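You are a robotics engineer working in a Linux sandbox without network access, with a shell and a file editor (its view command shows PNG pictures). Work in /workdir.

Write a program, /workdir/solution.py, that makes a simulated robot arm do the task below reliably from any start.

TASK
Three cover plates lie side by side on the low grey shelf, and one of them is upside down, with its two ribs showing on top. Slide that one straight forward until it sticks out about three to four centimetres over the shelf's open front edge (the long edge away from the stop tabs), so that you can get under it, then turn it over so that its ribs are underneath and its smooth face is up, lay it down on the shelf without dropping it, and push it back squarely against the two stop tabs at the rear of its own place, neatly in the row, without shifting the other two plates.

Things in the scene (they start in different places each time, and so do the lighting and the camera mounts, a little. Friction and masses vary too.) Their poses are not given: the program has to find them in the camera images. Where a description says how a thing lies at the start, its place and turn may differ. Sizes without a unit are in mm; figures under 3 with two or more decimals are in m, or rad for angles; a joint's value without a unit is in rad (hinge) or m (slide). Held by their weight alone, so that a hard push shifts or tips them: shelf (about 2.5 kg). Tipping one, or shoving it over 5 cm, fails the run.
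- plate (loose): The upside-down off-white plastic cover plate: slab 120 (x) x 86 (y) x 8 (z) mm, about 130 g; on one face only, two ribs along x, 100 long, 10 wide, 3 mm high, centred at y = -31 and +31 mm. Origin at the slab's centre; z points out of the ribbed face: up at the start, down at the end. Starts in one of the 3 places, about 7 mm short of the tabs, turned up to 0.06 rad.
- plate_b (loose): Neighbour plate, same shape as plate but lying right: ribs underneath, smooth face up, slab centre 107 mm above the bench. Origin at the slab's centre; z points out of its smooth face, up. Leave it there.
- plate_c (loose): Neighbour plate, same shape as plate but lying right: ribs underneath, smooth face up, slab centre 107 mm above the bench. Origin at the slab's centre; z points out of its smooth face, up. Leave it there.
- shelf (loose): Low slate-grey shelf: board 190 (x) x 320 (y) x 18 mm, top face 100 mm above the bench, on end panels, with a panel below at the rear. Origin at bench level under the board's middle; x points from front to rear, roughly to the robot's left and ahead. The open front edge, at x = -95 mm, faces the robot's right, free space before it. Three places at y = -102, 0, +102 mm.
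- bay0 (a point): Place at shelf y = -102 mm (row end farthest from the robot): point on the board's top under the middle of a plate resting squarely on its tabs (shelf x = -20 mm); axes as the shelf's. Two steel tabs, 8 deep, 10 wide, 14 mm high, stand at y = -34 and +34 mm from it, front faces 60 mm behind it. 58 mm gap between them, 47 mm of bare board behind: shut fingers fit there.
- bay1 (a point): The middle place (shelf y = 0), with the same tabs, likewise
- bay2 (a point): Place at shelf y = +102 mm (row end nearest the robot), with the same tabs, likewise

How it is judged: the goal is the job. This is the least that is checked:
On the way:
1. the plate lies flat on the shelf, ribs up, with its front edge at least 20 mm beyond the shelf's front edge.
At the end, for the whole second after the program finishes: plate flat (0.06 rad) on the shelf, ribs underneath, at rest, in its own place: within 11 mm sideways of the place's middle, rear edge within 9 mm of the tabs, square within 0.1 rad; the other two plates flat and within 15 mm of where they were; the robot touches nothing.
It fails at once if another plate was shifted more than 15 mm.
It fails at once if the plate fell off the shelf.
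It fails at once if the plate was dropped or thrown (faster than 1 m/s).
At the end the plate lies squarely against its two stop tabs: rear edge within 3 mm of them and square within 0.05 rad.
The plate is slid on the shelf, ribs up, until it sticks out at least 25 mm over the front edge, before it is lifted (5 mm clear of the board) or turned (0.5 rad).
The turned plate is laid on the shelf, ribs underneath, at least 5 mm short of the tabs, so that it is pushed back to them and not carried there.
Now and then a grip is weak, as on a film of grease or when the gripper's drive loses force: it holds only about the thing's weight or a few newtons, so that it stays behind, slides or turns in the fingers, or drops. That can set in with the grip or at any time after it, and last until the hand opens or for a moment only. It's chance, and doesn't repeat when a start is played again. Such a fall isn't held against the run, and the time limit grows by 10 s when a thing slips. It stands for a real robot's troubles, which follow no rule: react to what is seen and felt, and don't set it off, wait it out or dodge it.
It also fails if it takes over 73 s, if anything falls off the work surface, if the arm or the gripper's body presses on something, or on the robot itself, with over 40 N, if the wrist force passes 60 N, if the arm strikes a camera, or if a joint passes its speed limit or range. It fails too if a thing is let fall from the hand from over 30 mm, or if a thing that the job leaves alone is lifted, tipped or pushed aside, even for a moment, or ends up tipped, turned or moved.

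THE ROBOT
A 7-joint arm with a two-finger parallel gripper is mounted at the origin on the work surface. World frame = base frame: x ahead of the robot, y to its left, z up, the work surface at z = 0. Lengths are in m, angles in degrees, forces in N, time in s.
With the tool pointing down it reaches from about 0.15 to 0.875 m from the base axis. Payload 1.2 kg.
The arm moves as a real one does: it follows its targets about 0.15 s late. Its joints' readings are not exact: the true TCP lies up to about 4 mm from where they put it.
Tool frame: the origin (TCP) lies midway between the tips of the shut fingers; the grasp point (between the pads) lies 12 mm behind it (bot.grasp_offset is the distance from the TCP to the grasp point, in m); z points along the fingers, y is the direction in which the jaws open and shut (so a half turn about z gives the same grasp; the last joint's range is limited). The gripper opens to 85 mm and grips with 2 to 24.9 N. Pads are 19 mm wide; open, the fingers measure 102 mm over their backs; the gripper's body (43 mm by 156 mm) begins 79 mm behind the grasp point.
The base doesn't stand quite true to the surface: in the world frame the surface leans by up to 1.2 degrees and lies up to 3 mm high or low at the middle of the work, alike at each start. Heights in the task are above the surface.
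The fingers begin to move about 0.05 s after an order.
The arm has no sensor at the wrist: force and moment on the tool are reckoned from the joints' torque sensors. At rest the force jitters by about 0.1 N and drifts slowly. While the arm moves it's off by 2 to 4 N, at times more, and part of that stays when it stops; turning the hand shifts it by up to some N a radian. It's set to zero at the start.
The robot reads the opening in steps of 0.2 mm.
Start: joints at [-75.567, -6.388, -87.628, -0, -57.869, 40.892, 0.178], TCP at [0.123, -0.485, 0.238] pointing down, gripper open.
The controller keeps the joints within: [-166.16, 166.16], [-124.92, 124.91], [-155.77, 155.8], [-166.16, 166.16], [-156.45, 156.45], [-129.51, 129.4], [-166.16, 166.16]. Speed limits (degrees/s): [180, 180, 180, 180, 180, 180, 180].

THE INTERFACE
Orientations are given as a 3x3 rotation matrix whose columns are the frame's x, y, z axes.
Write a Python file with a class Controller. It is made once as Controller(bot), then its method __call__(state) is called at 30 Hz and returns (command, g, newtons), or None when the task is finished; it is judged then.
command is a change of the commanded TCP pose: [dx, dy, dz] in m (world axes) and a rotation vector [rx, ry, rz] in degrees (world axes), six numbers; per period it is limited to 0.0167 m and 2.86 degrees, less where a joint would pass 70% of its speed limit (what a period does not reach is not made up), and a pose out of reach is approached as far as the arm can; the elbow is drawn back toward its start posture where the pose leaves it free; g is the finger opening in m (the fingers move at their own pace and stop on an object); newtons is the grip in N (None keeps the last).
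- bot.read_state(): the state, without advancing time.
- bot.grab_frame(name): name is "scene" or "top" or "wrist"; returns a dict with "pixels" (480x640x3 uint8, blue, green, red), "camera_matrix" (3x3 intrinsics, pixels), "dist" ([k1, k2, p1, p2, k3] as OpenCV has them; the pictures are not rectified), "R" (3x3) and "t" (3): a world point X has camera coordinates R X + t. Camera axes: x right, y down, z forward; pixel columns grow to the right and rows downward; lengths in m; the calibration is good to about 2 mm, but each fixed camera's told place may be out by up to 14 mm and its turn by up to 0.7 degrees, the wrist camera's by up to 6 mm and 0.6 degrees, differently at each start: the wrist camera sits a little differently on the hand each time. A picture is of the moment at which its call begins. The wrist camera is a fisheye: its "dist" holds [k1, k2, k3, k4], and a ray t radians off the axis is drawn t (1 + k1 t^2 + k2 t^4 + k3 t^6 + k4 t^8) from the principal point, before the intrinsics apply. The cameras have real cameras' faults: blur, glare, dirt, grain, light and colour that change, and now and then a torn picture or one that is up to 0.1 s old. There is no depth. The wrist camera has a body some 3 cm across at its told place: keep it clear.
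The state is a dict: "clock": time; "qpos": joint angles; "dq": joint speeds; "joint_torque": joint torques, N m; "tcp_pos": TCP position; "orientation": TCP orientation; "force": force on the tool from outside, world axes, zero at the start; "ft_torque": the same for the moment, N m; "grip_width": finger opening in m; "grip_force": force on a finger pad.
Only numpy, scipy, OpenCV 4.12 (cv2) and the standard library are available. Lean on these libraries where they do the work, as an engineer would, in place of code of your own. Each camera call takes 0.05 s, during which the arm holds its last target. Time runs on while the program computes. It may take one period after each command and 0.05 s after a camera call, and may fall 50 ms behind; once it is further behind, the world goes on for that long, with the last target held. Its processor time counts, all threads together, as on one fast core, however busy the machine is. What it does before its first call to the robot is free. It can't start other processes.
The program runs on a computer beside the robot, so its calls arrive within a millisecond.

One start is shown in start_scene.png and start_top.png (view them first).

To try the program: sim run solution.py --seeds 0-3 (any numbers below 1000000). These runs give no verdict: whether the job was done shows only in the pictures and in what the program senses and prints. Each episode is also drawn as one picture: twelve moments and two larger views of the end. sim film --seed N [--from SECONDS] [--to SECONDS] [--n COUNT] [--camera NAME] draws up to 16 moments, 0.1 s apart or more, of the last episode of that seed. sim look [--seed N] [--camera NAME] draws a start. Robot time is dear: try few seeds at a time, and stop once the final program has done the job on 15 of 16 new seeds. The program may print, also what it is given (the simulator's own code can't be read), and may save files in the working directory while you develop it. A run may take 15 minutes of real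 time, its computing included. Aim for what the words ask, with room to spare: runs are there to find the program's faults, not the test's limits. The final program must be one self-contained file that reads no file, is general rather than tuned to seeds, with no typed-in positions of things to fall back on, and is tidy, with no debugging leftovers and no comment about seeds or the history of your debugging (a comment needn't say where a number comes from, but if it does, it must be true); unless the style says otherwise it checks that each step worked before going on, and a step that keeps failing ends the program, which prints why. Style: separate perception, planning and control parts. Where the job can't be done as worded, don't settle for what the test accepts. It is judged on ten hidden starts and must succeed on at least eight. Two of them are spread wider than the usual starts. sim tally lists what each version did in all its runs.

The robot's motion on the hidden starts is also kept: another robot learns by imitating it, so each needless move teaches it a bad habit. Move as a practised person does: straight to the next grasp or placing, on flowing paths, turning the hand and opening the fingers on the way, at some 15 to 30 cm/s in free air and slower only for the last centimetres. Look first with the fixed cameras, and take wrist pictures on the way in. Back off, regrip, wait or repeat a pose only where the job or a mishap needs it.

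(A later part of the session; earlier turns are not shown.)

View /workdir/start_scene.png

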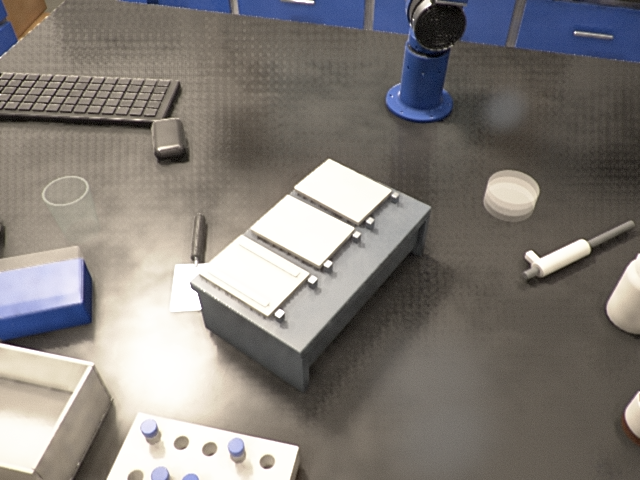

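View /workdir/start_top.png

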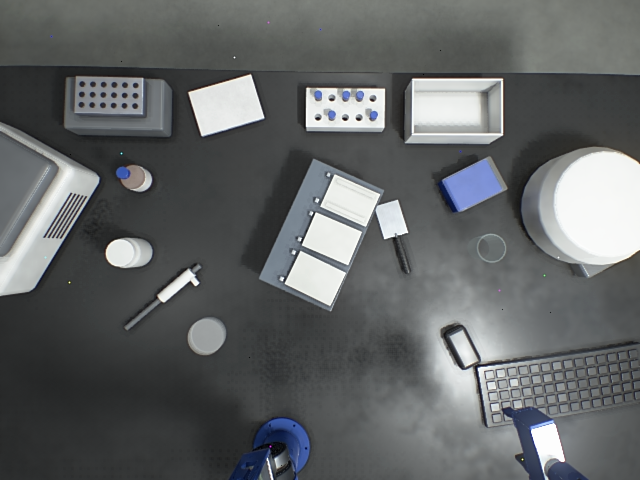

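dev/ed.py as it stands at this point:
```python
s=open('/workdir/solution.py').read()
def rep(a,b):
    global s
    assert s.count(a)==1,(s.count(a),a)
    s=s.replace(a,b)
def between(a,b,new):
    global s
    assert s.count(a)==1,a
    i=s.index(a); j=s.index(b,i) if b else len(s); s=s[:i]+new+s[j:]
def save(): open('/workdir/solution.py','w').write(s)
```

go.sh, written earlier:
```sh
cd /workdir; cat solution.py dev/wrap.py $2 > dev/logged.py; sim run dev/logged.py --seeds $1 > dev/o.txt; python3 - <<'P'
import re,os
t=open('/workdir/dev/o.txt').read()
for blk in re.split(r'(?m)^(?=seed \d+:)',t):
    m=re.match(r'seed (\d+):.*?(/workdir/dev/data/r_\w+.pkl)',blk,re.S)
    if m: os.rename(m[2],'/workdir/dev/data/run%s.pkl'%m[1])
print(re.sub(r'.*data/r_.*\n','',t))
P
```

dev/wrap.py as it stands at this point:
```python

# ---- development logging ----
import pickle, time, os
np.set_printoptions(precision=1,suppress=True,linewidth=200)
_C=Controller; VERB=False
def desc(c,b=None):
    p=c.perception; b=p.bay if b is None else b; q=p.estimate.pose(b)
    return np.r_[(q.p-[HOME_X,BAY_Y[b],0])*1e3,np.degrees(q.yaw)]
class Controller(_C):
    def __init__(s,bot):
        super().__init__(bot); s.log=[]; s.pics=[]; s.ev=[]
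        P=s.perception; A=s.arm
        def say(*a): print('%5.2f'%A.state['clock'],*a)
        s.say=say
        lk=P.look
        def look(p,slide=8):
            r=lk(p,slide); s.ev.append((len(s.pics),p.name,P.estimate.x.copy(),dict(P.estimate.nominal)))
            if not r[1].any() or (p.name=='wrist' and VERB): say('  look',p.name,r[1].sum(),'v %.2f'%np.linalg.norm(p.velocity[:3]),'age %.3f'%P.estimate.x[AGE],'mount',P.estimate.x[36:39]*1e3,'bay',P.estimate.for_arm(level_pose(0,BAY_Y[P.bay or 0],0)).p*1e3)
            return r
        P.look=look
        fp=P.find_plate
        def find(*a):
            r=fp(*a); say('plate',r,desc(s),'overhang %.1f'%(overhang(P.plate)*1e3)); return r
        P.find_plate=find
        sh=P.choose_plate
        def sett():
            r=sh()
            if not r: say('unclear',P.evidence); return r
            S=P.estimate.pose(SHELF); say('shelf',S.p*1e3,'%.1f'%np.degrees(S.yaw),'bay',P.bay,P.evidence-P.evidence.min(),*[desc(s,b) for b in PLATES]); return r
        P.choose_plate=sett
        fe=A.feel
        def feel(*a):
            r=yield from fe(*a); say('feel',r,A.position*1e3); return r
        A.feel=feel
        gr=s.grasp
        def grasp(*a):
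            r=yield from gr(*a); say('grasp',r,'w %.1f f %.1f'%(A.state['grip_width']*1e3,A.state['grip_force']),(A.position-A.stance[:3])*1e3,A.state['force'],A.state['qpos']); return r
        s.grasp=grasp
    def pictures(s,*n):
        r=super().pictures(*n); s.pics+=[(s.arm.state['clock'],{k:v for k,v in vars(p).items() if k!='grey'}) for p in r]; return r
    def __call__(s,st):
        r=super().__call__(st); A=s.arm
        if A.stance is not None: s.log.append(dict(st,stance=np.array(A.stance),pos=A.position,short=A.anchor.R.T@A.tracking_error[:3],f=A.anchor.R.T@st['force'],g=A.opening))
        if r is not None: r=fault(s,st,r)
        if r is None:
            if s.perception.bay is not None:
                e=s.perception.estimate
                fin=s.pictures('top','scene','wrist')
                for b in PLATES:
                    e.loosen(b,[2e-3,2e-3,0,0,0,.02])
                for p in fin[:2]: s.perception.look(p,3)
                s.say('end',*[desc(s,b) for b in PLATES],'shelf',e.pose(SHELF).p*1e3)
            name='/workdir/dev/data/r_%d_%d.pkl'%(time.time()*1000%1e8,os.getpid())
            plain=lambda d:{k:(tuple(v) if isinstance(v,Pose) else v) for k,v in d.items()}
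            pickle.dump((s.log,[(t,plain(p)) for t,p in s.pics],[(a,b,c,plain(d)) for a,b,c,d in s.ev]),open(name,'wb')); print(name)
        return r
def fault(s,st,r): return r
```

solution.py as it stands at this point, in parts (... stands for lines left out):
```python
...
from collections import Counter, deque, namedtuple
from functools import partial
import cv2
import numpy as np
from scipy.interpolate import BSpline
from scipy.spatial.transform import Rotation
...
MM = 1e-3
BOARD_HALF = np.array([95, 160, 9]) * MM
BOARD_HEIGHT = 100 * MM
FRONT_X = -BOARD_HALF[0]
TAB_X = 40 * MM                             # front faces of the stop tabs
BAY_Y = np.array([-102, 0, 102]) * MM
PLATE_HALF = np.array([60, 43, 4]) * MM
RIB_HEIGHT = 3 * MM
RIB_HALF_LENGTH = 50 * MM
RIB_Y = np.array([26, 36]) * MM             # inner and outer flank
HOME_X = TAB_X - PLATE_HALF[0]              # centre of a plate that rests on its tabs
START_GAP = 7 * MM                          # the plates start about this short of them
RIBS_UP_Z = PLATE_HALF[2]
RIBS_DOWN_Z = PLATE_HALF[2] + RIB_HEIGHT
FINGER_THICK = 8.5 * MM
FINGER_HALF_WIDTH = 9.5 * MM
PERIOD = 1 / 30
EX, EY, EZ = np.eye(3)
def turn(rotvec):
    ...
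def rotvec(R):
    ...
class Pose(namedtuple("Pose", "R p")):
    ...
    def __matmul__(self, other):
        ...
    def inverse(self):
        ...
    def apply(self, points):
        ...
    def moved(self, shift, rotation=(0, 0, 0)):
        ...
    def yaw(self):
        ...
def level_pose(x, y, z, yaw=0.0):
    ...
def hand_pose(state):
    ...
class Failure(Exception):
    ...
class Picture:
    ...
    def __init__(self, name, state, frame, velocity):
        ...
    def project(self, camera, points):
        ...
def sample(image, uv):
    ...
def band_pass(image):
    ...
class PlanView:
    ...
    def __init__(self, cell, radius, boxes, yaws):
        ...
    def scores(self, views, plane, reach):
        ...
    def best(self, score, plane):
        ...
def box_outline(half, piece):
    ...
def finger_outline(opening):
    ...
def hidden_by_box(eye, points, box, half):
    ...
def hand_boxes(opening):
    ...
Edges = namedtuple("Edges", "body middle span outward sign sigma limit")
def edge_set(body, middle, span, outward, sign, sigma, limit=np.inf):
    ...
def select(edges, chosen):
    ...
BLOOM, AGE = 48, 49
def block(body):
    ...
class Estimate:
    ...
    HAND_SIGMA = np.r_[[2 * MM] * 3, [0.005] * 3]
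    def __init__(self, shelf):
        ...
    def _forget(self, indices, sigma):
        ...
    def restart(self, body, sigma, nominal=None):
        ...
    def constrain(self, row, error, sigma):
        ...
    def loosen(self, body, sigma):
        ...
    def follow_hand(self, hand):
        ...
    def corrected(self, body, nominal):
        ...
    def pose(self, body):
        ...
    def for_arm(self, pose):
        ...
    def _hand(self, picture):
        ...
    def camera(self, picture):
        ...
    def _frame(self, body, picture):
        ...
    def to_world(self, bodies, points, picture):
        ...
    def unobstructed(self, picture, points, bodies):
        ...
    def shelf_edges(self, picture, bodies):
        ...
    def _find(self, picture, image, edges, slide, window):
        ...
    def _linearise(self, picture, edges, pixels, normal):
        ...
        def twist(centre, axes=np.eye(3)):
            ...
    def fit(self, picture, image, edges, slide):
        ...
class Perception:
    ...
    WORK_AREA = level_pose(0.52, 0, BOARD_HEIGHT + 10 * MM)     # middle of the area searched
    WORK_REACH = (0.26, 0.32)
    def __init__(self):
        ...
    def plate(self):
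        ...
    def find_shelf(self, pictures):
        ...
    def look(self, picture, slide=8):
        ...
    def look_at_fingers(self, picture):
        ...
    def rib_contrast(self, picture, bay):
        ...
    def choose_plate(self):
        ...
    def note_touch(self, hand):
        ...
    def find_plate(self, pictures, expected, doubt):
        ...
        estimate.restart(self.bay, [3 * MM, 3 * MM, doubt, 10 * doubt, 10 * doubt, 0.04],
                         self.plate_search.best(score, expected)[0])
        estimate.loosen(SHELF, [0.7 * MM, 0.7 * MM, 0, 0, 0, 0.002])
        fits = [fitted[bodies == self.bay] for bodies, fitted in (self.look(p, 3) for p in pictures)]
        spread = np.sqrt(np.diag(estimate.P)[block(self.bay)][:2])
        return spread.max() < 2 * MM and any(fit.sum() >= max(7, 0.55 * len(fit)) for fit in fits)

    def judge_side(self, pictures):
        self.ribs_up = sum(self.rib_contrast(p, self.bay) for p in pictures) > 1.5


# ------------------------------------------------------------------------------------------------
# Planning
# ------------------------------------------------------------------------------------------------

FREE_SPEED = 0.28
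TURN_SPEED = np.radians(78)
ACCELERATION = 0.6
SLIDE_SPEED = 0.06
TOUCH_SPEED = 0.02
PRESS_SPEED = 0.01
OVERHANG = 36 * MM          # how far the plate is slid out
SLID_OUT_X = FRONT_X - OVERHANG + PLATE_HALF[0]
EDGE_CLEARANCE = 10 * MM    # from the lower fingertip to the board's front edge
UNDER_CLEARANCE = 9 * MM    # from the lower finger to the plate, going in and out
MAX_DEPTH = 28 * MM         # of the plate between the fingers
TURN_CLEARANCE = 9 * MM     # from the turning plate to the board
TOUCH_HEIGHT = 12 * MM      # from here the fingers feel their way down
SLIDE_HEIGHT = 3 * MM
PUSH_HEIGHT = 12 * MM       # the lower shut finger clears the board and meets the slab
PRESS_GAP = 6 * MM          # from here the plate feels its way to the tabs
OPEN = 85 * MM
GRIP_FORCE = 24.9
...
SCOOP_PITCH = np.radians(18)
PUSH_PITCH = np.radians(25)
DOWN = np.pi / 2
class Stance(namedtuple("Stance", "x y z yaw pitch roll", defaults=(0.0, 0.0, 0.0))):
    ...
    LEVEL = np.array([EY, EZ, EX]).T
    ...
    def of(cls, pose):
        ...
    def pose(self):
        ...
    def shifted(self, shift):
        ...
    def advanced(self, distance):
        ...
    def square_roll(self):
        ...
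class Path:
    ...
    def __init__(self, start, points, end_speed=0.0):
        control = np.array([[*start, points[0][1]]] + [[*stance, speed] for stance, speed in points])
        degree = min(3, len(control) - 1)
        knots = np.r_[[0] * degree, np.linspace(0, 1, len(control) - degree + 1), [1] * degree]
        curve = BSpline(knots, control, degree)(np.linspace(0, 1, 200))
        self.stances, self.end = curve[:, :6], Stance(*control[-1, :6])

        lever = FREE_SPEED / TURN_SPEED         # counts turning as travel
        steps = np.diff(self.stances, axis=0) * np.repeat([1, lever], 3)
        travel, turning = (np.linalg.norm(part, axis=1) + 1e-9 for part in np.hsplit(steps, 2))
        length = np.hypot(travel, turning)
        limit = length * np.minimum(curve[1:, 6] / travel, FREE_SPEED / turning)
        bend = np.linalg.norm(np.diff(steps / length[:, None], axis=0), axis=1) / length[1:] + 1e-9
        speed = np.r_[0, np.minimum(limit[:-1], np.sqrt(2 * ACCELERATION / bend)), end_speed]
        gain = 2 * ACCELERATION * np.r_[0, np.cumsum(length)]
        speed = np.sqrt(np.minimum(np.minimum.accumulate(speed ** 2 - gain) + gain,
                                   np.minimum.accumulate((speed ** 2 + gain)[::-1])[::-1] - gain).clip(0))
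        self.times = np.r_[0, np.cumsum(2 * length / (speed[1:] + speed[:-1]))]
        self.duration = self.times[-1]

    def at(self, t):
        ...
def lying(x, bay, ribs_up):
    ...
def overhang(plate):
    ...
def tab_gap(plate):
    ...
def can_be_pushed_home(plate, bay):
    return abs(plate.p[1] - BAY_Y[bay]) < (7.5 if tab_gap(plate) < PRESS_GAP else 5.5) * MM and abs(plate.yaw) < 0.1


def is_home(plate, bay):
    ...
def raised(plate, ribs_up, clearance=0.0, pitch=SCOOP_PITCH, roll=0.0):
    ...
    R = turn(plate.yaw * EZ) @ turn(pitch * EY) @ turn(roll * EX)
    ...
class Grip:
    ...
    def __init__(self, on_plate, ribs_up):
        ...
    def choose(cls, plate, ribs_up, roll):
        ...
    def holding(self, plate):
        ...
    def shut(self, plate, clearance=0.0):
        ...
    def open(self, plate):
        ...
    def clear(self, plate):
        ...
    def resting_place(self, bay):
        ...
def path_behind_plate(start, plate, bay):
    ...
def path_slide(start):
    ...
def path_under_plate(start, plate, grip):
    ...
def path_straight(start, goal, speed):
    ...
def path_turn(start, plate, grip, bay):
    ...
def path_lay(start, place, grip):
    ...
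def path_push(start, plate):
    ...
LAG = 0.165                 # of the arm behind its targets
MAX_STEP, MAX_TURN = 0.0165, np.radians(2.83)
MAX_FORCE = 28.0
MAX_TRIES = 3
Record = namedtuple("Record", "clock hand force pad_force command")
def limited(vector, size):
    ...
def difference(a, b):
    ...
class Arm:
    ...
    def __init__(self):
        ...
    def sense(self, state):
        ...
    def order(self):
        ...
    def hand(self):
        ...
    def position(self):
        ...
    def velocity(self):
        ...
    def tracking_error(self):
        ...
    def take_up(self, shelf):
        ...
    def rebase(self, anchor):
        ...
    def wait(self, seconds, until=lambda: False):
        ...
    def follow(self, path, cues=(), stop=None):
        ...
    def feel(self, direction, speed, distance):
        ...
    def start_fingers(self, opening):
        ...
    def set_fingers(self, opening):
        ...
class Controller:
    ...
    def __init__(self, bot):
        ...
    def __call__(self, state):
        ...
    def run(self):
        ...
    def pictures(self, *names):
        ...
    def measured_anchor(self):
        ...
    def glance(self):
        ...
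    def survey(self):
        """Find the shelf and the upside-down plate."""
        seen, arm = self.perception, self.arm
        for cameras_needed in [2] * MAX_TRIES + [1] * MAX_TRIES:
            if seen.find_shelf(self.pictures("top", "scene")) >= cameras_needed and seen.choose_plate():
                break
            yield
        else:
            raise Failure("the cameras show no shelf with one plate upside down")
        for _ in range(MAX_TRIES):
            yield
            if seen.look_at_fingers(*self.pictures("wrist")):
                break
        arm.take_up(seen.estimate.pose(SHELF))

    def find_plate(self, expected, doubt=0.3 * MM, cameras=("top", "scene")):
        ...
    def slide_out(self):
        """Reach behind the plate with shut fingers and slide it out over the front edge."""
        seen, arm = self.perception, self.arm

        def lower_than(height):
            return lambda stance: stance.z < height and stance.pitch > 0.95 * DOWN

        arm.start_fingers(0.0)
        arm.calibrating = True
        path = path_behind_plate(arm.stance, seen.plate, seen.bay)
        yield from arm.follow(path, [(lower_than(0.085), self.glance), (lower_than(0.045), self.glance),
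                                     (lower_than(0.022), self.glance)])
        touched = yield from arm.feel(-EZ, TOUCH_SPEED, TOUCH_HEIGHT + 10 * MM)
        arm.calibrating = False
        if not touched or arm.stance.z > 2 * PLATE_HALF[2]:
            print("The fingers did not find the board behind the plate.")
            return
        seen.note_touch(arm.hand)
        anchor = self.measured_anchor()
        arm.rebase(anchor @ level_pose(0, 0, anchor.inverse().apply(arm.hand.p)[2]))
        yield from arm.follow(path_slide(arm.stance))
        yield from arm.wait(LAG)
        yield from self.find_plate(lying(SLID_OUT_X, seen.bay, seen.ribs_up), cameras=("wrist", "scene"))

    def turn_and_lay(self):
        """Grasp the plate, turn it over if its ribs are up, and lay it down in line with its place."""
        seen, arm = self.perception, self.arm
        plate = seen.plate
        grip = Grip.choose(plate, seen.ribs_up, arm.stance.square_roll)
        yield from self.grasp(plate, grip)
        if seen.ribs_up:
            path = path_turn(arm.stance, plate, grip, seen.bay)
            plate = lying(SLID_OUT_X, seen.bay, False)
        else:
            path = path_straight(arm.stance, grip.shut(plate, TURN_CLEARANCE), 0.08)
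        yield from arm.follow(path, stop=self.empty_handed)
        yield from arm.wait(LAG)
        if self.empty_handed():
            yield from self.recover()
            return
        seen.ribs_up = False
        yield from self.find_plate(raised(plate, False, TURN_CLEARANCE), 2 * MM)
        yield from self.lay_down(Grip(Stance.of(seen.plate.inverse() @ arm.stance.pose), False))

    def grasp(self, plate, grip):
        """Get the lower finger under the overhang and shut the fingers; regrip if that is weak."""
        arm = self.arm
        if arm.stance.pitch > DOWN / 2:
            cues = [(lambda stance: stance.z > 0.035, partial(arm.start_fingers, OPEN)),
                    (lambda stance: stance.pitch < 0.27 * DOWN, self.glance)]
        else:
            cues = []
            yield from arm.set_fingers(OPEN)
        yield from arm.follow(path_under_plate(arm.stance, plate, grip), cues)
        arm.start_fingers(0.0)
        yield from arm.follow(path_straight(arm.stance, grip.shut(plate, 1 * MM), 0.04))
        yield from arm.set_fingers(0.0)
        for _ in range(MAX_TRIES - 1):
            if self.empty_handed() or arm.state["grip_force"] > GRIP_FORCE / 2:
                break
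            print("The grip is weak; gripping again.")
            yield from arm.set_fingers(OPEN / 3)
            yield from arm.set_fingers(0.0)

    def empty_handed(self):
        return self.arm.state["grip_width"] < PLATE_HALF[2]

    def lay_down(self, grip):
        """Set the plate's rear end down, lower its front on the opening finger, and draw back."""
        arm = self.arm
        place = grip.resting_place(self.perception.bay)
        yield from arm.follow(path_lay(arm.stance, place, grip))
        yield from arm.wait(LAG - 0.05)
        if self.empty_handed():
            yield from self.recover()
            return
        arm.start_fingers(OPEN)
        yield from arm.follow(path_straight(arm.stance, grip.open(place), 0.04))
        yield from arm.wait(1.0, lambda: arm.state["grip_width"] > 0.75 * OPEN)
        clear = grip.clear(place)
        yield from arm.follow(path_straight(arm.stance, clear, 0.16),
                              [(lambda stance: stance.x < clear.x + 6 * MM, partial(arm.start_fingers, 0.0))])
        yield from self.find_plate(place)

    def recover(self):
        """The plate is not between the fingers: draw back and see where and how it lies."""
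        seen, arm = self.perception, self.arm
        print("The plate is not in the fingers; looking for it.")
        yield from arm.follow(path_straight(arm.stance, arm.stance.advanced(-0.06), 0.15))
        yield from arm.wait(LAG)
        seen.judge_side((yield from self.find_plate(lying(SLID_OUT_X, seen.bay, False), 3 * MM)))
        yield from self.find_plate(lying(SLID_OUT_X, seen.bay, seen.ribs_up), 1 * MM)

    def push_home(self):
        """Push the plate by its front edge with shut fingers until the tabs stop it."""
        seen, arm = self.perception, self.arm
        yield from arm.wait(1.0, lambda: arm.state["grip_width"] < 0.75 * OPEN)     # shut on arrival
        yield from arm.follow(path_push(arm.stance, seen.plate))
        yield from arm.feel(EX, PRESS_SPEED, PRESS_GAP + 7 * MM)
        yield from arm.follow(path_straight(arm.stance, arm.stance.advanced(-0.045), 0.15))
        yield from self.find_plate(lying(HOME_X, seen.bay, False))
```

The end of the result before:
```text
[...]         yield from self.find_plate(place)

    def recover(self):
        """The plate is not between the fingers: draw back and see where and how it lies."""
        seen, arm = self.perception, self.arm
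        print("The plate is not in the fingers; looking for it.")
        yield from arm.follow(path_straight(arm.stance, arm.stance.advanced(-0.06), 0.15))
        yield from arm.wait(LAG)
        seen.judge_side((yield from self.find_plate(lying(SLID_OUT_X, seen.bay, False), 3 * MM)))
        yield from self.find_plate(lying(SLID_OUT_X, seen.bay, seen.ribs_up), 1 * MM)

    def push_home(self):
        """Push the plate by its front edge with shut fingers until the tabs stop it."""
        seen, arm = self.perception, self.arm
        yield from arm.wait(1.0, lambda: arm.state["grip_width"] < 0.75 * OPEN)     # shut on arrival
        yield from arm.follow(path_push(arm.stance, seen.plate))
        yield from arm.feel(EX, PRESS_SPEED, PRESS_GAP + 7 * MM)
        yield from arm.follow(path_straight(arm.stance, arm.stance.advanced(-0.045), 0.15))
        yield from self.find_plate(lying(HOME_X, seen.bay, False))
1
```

```bash
cd /workdir/dev; python3 - <<'E'
from ed import *
between('    def judge_side','\n\n# ----','''    def judge_side(self, pictures):
        """Check which face of the plate is up; it takes clear evidence to overturn what is expected."""
        contrast = sum(self.rib_contrast(p, self.bay) for p in pictures)
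        self.ribs_up = contrast > (0.9 if self.ribs_up else 2.2)
''')
rep("        self.stances, self.end = curve[:, :6], Stance(*control[-1, :6])","        self.stances = curve[:, :6]")
rep('''    return abs(plate.p[1] - BAY_Y[bay]) < (7.5 if tab_gap(plate) < PRESS_GAP else 5.5) * MM and abs(plate.yaw) < 0.1''','''    sideways = 7.5 * MM if tab_gap(plate) < PRESS_GAP else 5.5 * MM        # a long push may drift
    return abs(plate.p[1] - BAY_Y[bay]) < sideways and abs(plate.yaw) < 0.1''')
between('        plate = seen.plate\n        grip = Grip.choose','    def grasp(','''        plate, first_roll = seen.plate, arm.stance.square_roll
        grip = Grip.choose(plate, seen.ribs_up, first_roll)
        yield from self.grasp(plate, grip)
        if seen.ribs_up:
            path = path_turn(arm.stance, plate, grip, seen.bay)
            plate = lying(SLID_OUT_X, seen.bay, False)
        else:
            path = path_straight(arm.stance, grip.shut(plate, TURN_CLEARANCE), 0.08)

        def past_upright():
            return arm.stance.square_roll != first_roll

        yield from arm.follow(path, stop=lambda: self.empty_handed() or (self.loose() and not past_upright()))
        yield from arm.wait(LAG)
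        seen.ribs_up = seen.ribs_up and not past_upright()
        if self.empty_handed():
            yield from self.recover()
        elif seen.ribs_up:
            print("The plate is loose in the fingers; putting it back for a new grip.")
            yield from self.lay_down(grip)
        else:
            held = raised(plate, False, TURN_CLEARANCE)
            if not self.loose():
                yield from self.find_plate(held, 2 * MM)        # it may have slid or turned in the fingers
                held = seen.plate
            yield from self.lay_down(Grip(Stance.of(held.inverse() @ arm.stance.pose), False))

''')
rep("arm.set_fingers(OPEN / 3)",'arm.set_fingers(min(OPEN, arm.state["grip_width"] + 20 * MM))')
rep('''    def lay_down(self''','''    def loose(self):
        """Whether the plate has levered the fingers apart."""
        return self.arm.state["grip_width"] > 2 * PLATE_HALF[2] + RIB_HEIGHT + 2 * MM

    def lay_down(self''')
rep('''        yield from self.find_plate(place)
''','''        yield from self.find_lying_plate(place.p[0])
''')
between('        seen.judge_side((yield','    def push_home','''        yield from self.find_lying_plate(SLID_OUT_X, 2 * MM)

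''')
rep('''        seen, arm = self.perception, self.arm
        print("The plate is not in''','''        arm = self.arm
        print("The plate is not in''')
rep('''    # Steps
''','''    def find_lying_plate(self, x, doubt=0.3 * MM):
        """Find the plate after it has left the fingers, and see which face is up."""
        seen = self.perception
        expected_side = seen.ribs_up
        seen.judge_side((yield from self.find_plate(lying(x, seen.bay, expected_side), doubt)))
        if seen.ribs_up != expected_side:
            yield from self.find_plate(lying(x, seen.bay, seen.ribs_up), doubt)

    # Steps
''')
save()
E
cd ..; cat >> dev/wrap.py <<'E'
_js=Perception.judge_side
def _j(s,ps): _js(s,ps); print('      side',[round(float(s.rib_contrast(p,s.bay)),1) for p in ps],s.ribs_up)
Perception.judge_side=_j
E
cat > dev/f1.py <<'E'
def fault(s,st,r):
    A=s.arm; c,g,n=r; b=s.perception.bay
    if A.stance is None or getattr(s,'fdone',0): return r
    roll=np.degrees(A.stance.roll)
    if b==1:
        if roll>25: s.on=1
        if getattr(s,'on',0):
            if g>0: s.fdone=1
            else: g=.018
    else:
        if roll>125:
            s.fk=getattr(s,'fk',0)+1; g=.04 if s.fk<16 else g
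            if s.fk>16: s.fdone=1
    return c,g,n
E
bash dev/go.sh 1,113 dev/f1.py
```

```text
seed 1: ran (22.96 s, 0.09 s of it while the program computed)
  peaks (forces smoothed over 0.04 s; joint_speed as a share of its limit): {'wrist_N': 6.89, 'joint_speed': 0.45}
  printed:
     0.00 shelf [568.6 -96.1  98.3] 56.6 bay 1 [0.4 6.1 0. ] [-7.3 -1.   7.   1.1] [-8.6 -1.8  4.   1.8] [-7.3  0.8  7.  -0.3]
     4.56 feel True [47.8 -2.1  2.1]
     5.72 plate True [-51.1  -1.    4.    1. ] overhang 36.1
     8.64 grasp None w 7.9 f 24.9 [ 0.5  0.6 -1.3] [-1.   0.8 -1.8] [ -60.5   21.1 -101.    60.7  -58.2   44.   -38.3]
    The plate is loose in the fingers; putting it back for a new grip.
    11.68 plate True [-52.8  -3.    4.   -2.6] overhang 37.7
          side [1.2, 3.8] True
    13.74 grasp None w 7.9 f 24.9 [ 0.6  0.5 -1. ] [ 0.6  1.3 -2.2] [ -61.1   20.4 -102.2   61.3  -59.1   42.1  -37.8]
    16.71 plate True [-51.2  -0.4  32.5   1.1] overhang 33.2
    18.48 plate True [-50.3   1.5   7.   -0. ] overhang 35.3
          side [0.0, -0.0] False
    20.84 feel True [-79.2   1.9  11.6]
    21.41 plate True [-1.1  3.6  7.   0.9] overhang -13.9
    Done: the plate lies smooth face up against its tabs.
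    21.41 end [-7.2 -1.5  7.3  1.2] [-1.2  3.6  7.   0.9] [-7.6  0.5  7.2 -0.3] shelf [ 570.7 -104.8   99.3]
seed 113: ran (18.12 s, 0.12 s of it while the program computed)
  peaks (forces smoothed over 0.04 s; joint_speed as a share of its limit): {'wrist_N': 3.46, 'joint_speed': 0.52}
  printed:
     0.00 shelf [553.7  41.1  98.6] 71.2 bay 2 [0.  0.6 3.9] [-9.7  1.   7.  -1.5] [-9.6 -2.   6.8  0.3] [-9.8  1.6  4.2 -1.9]
     4.66 feel True [ 46.7 103.5   3.8]
     5.79 plate True [-52.8  -3.1   3.7   1. ] overhang 37.8
     8.74 grasp None w 7.9 f 24.9 [ 0.4  0.6 -0.6] [-3.9 -1.4  0.5] [ -54.2    8.3 -115.7   54.6  -63.6   43.4  -44.3]
    11.74 plate True [-50.3   8.5  30.1  -6.9] overhang 32.0
    13.68 plate True [-52.5   2.1   7.    1. ] overhang 37.4
          side [-0.1, 0.0] False
    16.01 feel True [-80.5 103.4  11.7]
    16.57 plate True [-1.8  2.2  7.   0.7] overhang -13.2
    Done: the plate lies smooth face up against its tabs.
    16.57 end [-8.9  0.9  7.3 -1.6] [-8.6 -2.1  7.   0.3] [-1.4  2.2  7.   0.8] shelf [556.7  33.4 100.6]
seed 1 drawn, picture: /workdir/pics/film_33_1.png
seed 113 drawn, picture: /workdir/pics/film_33_113.png
2 run
```

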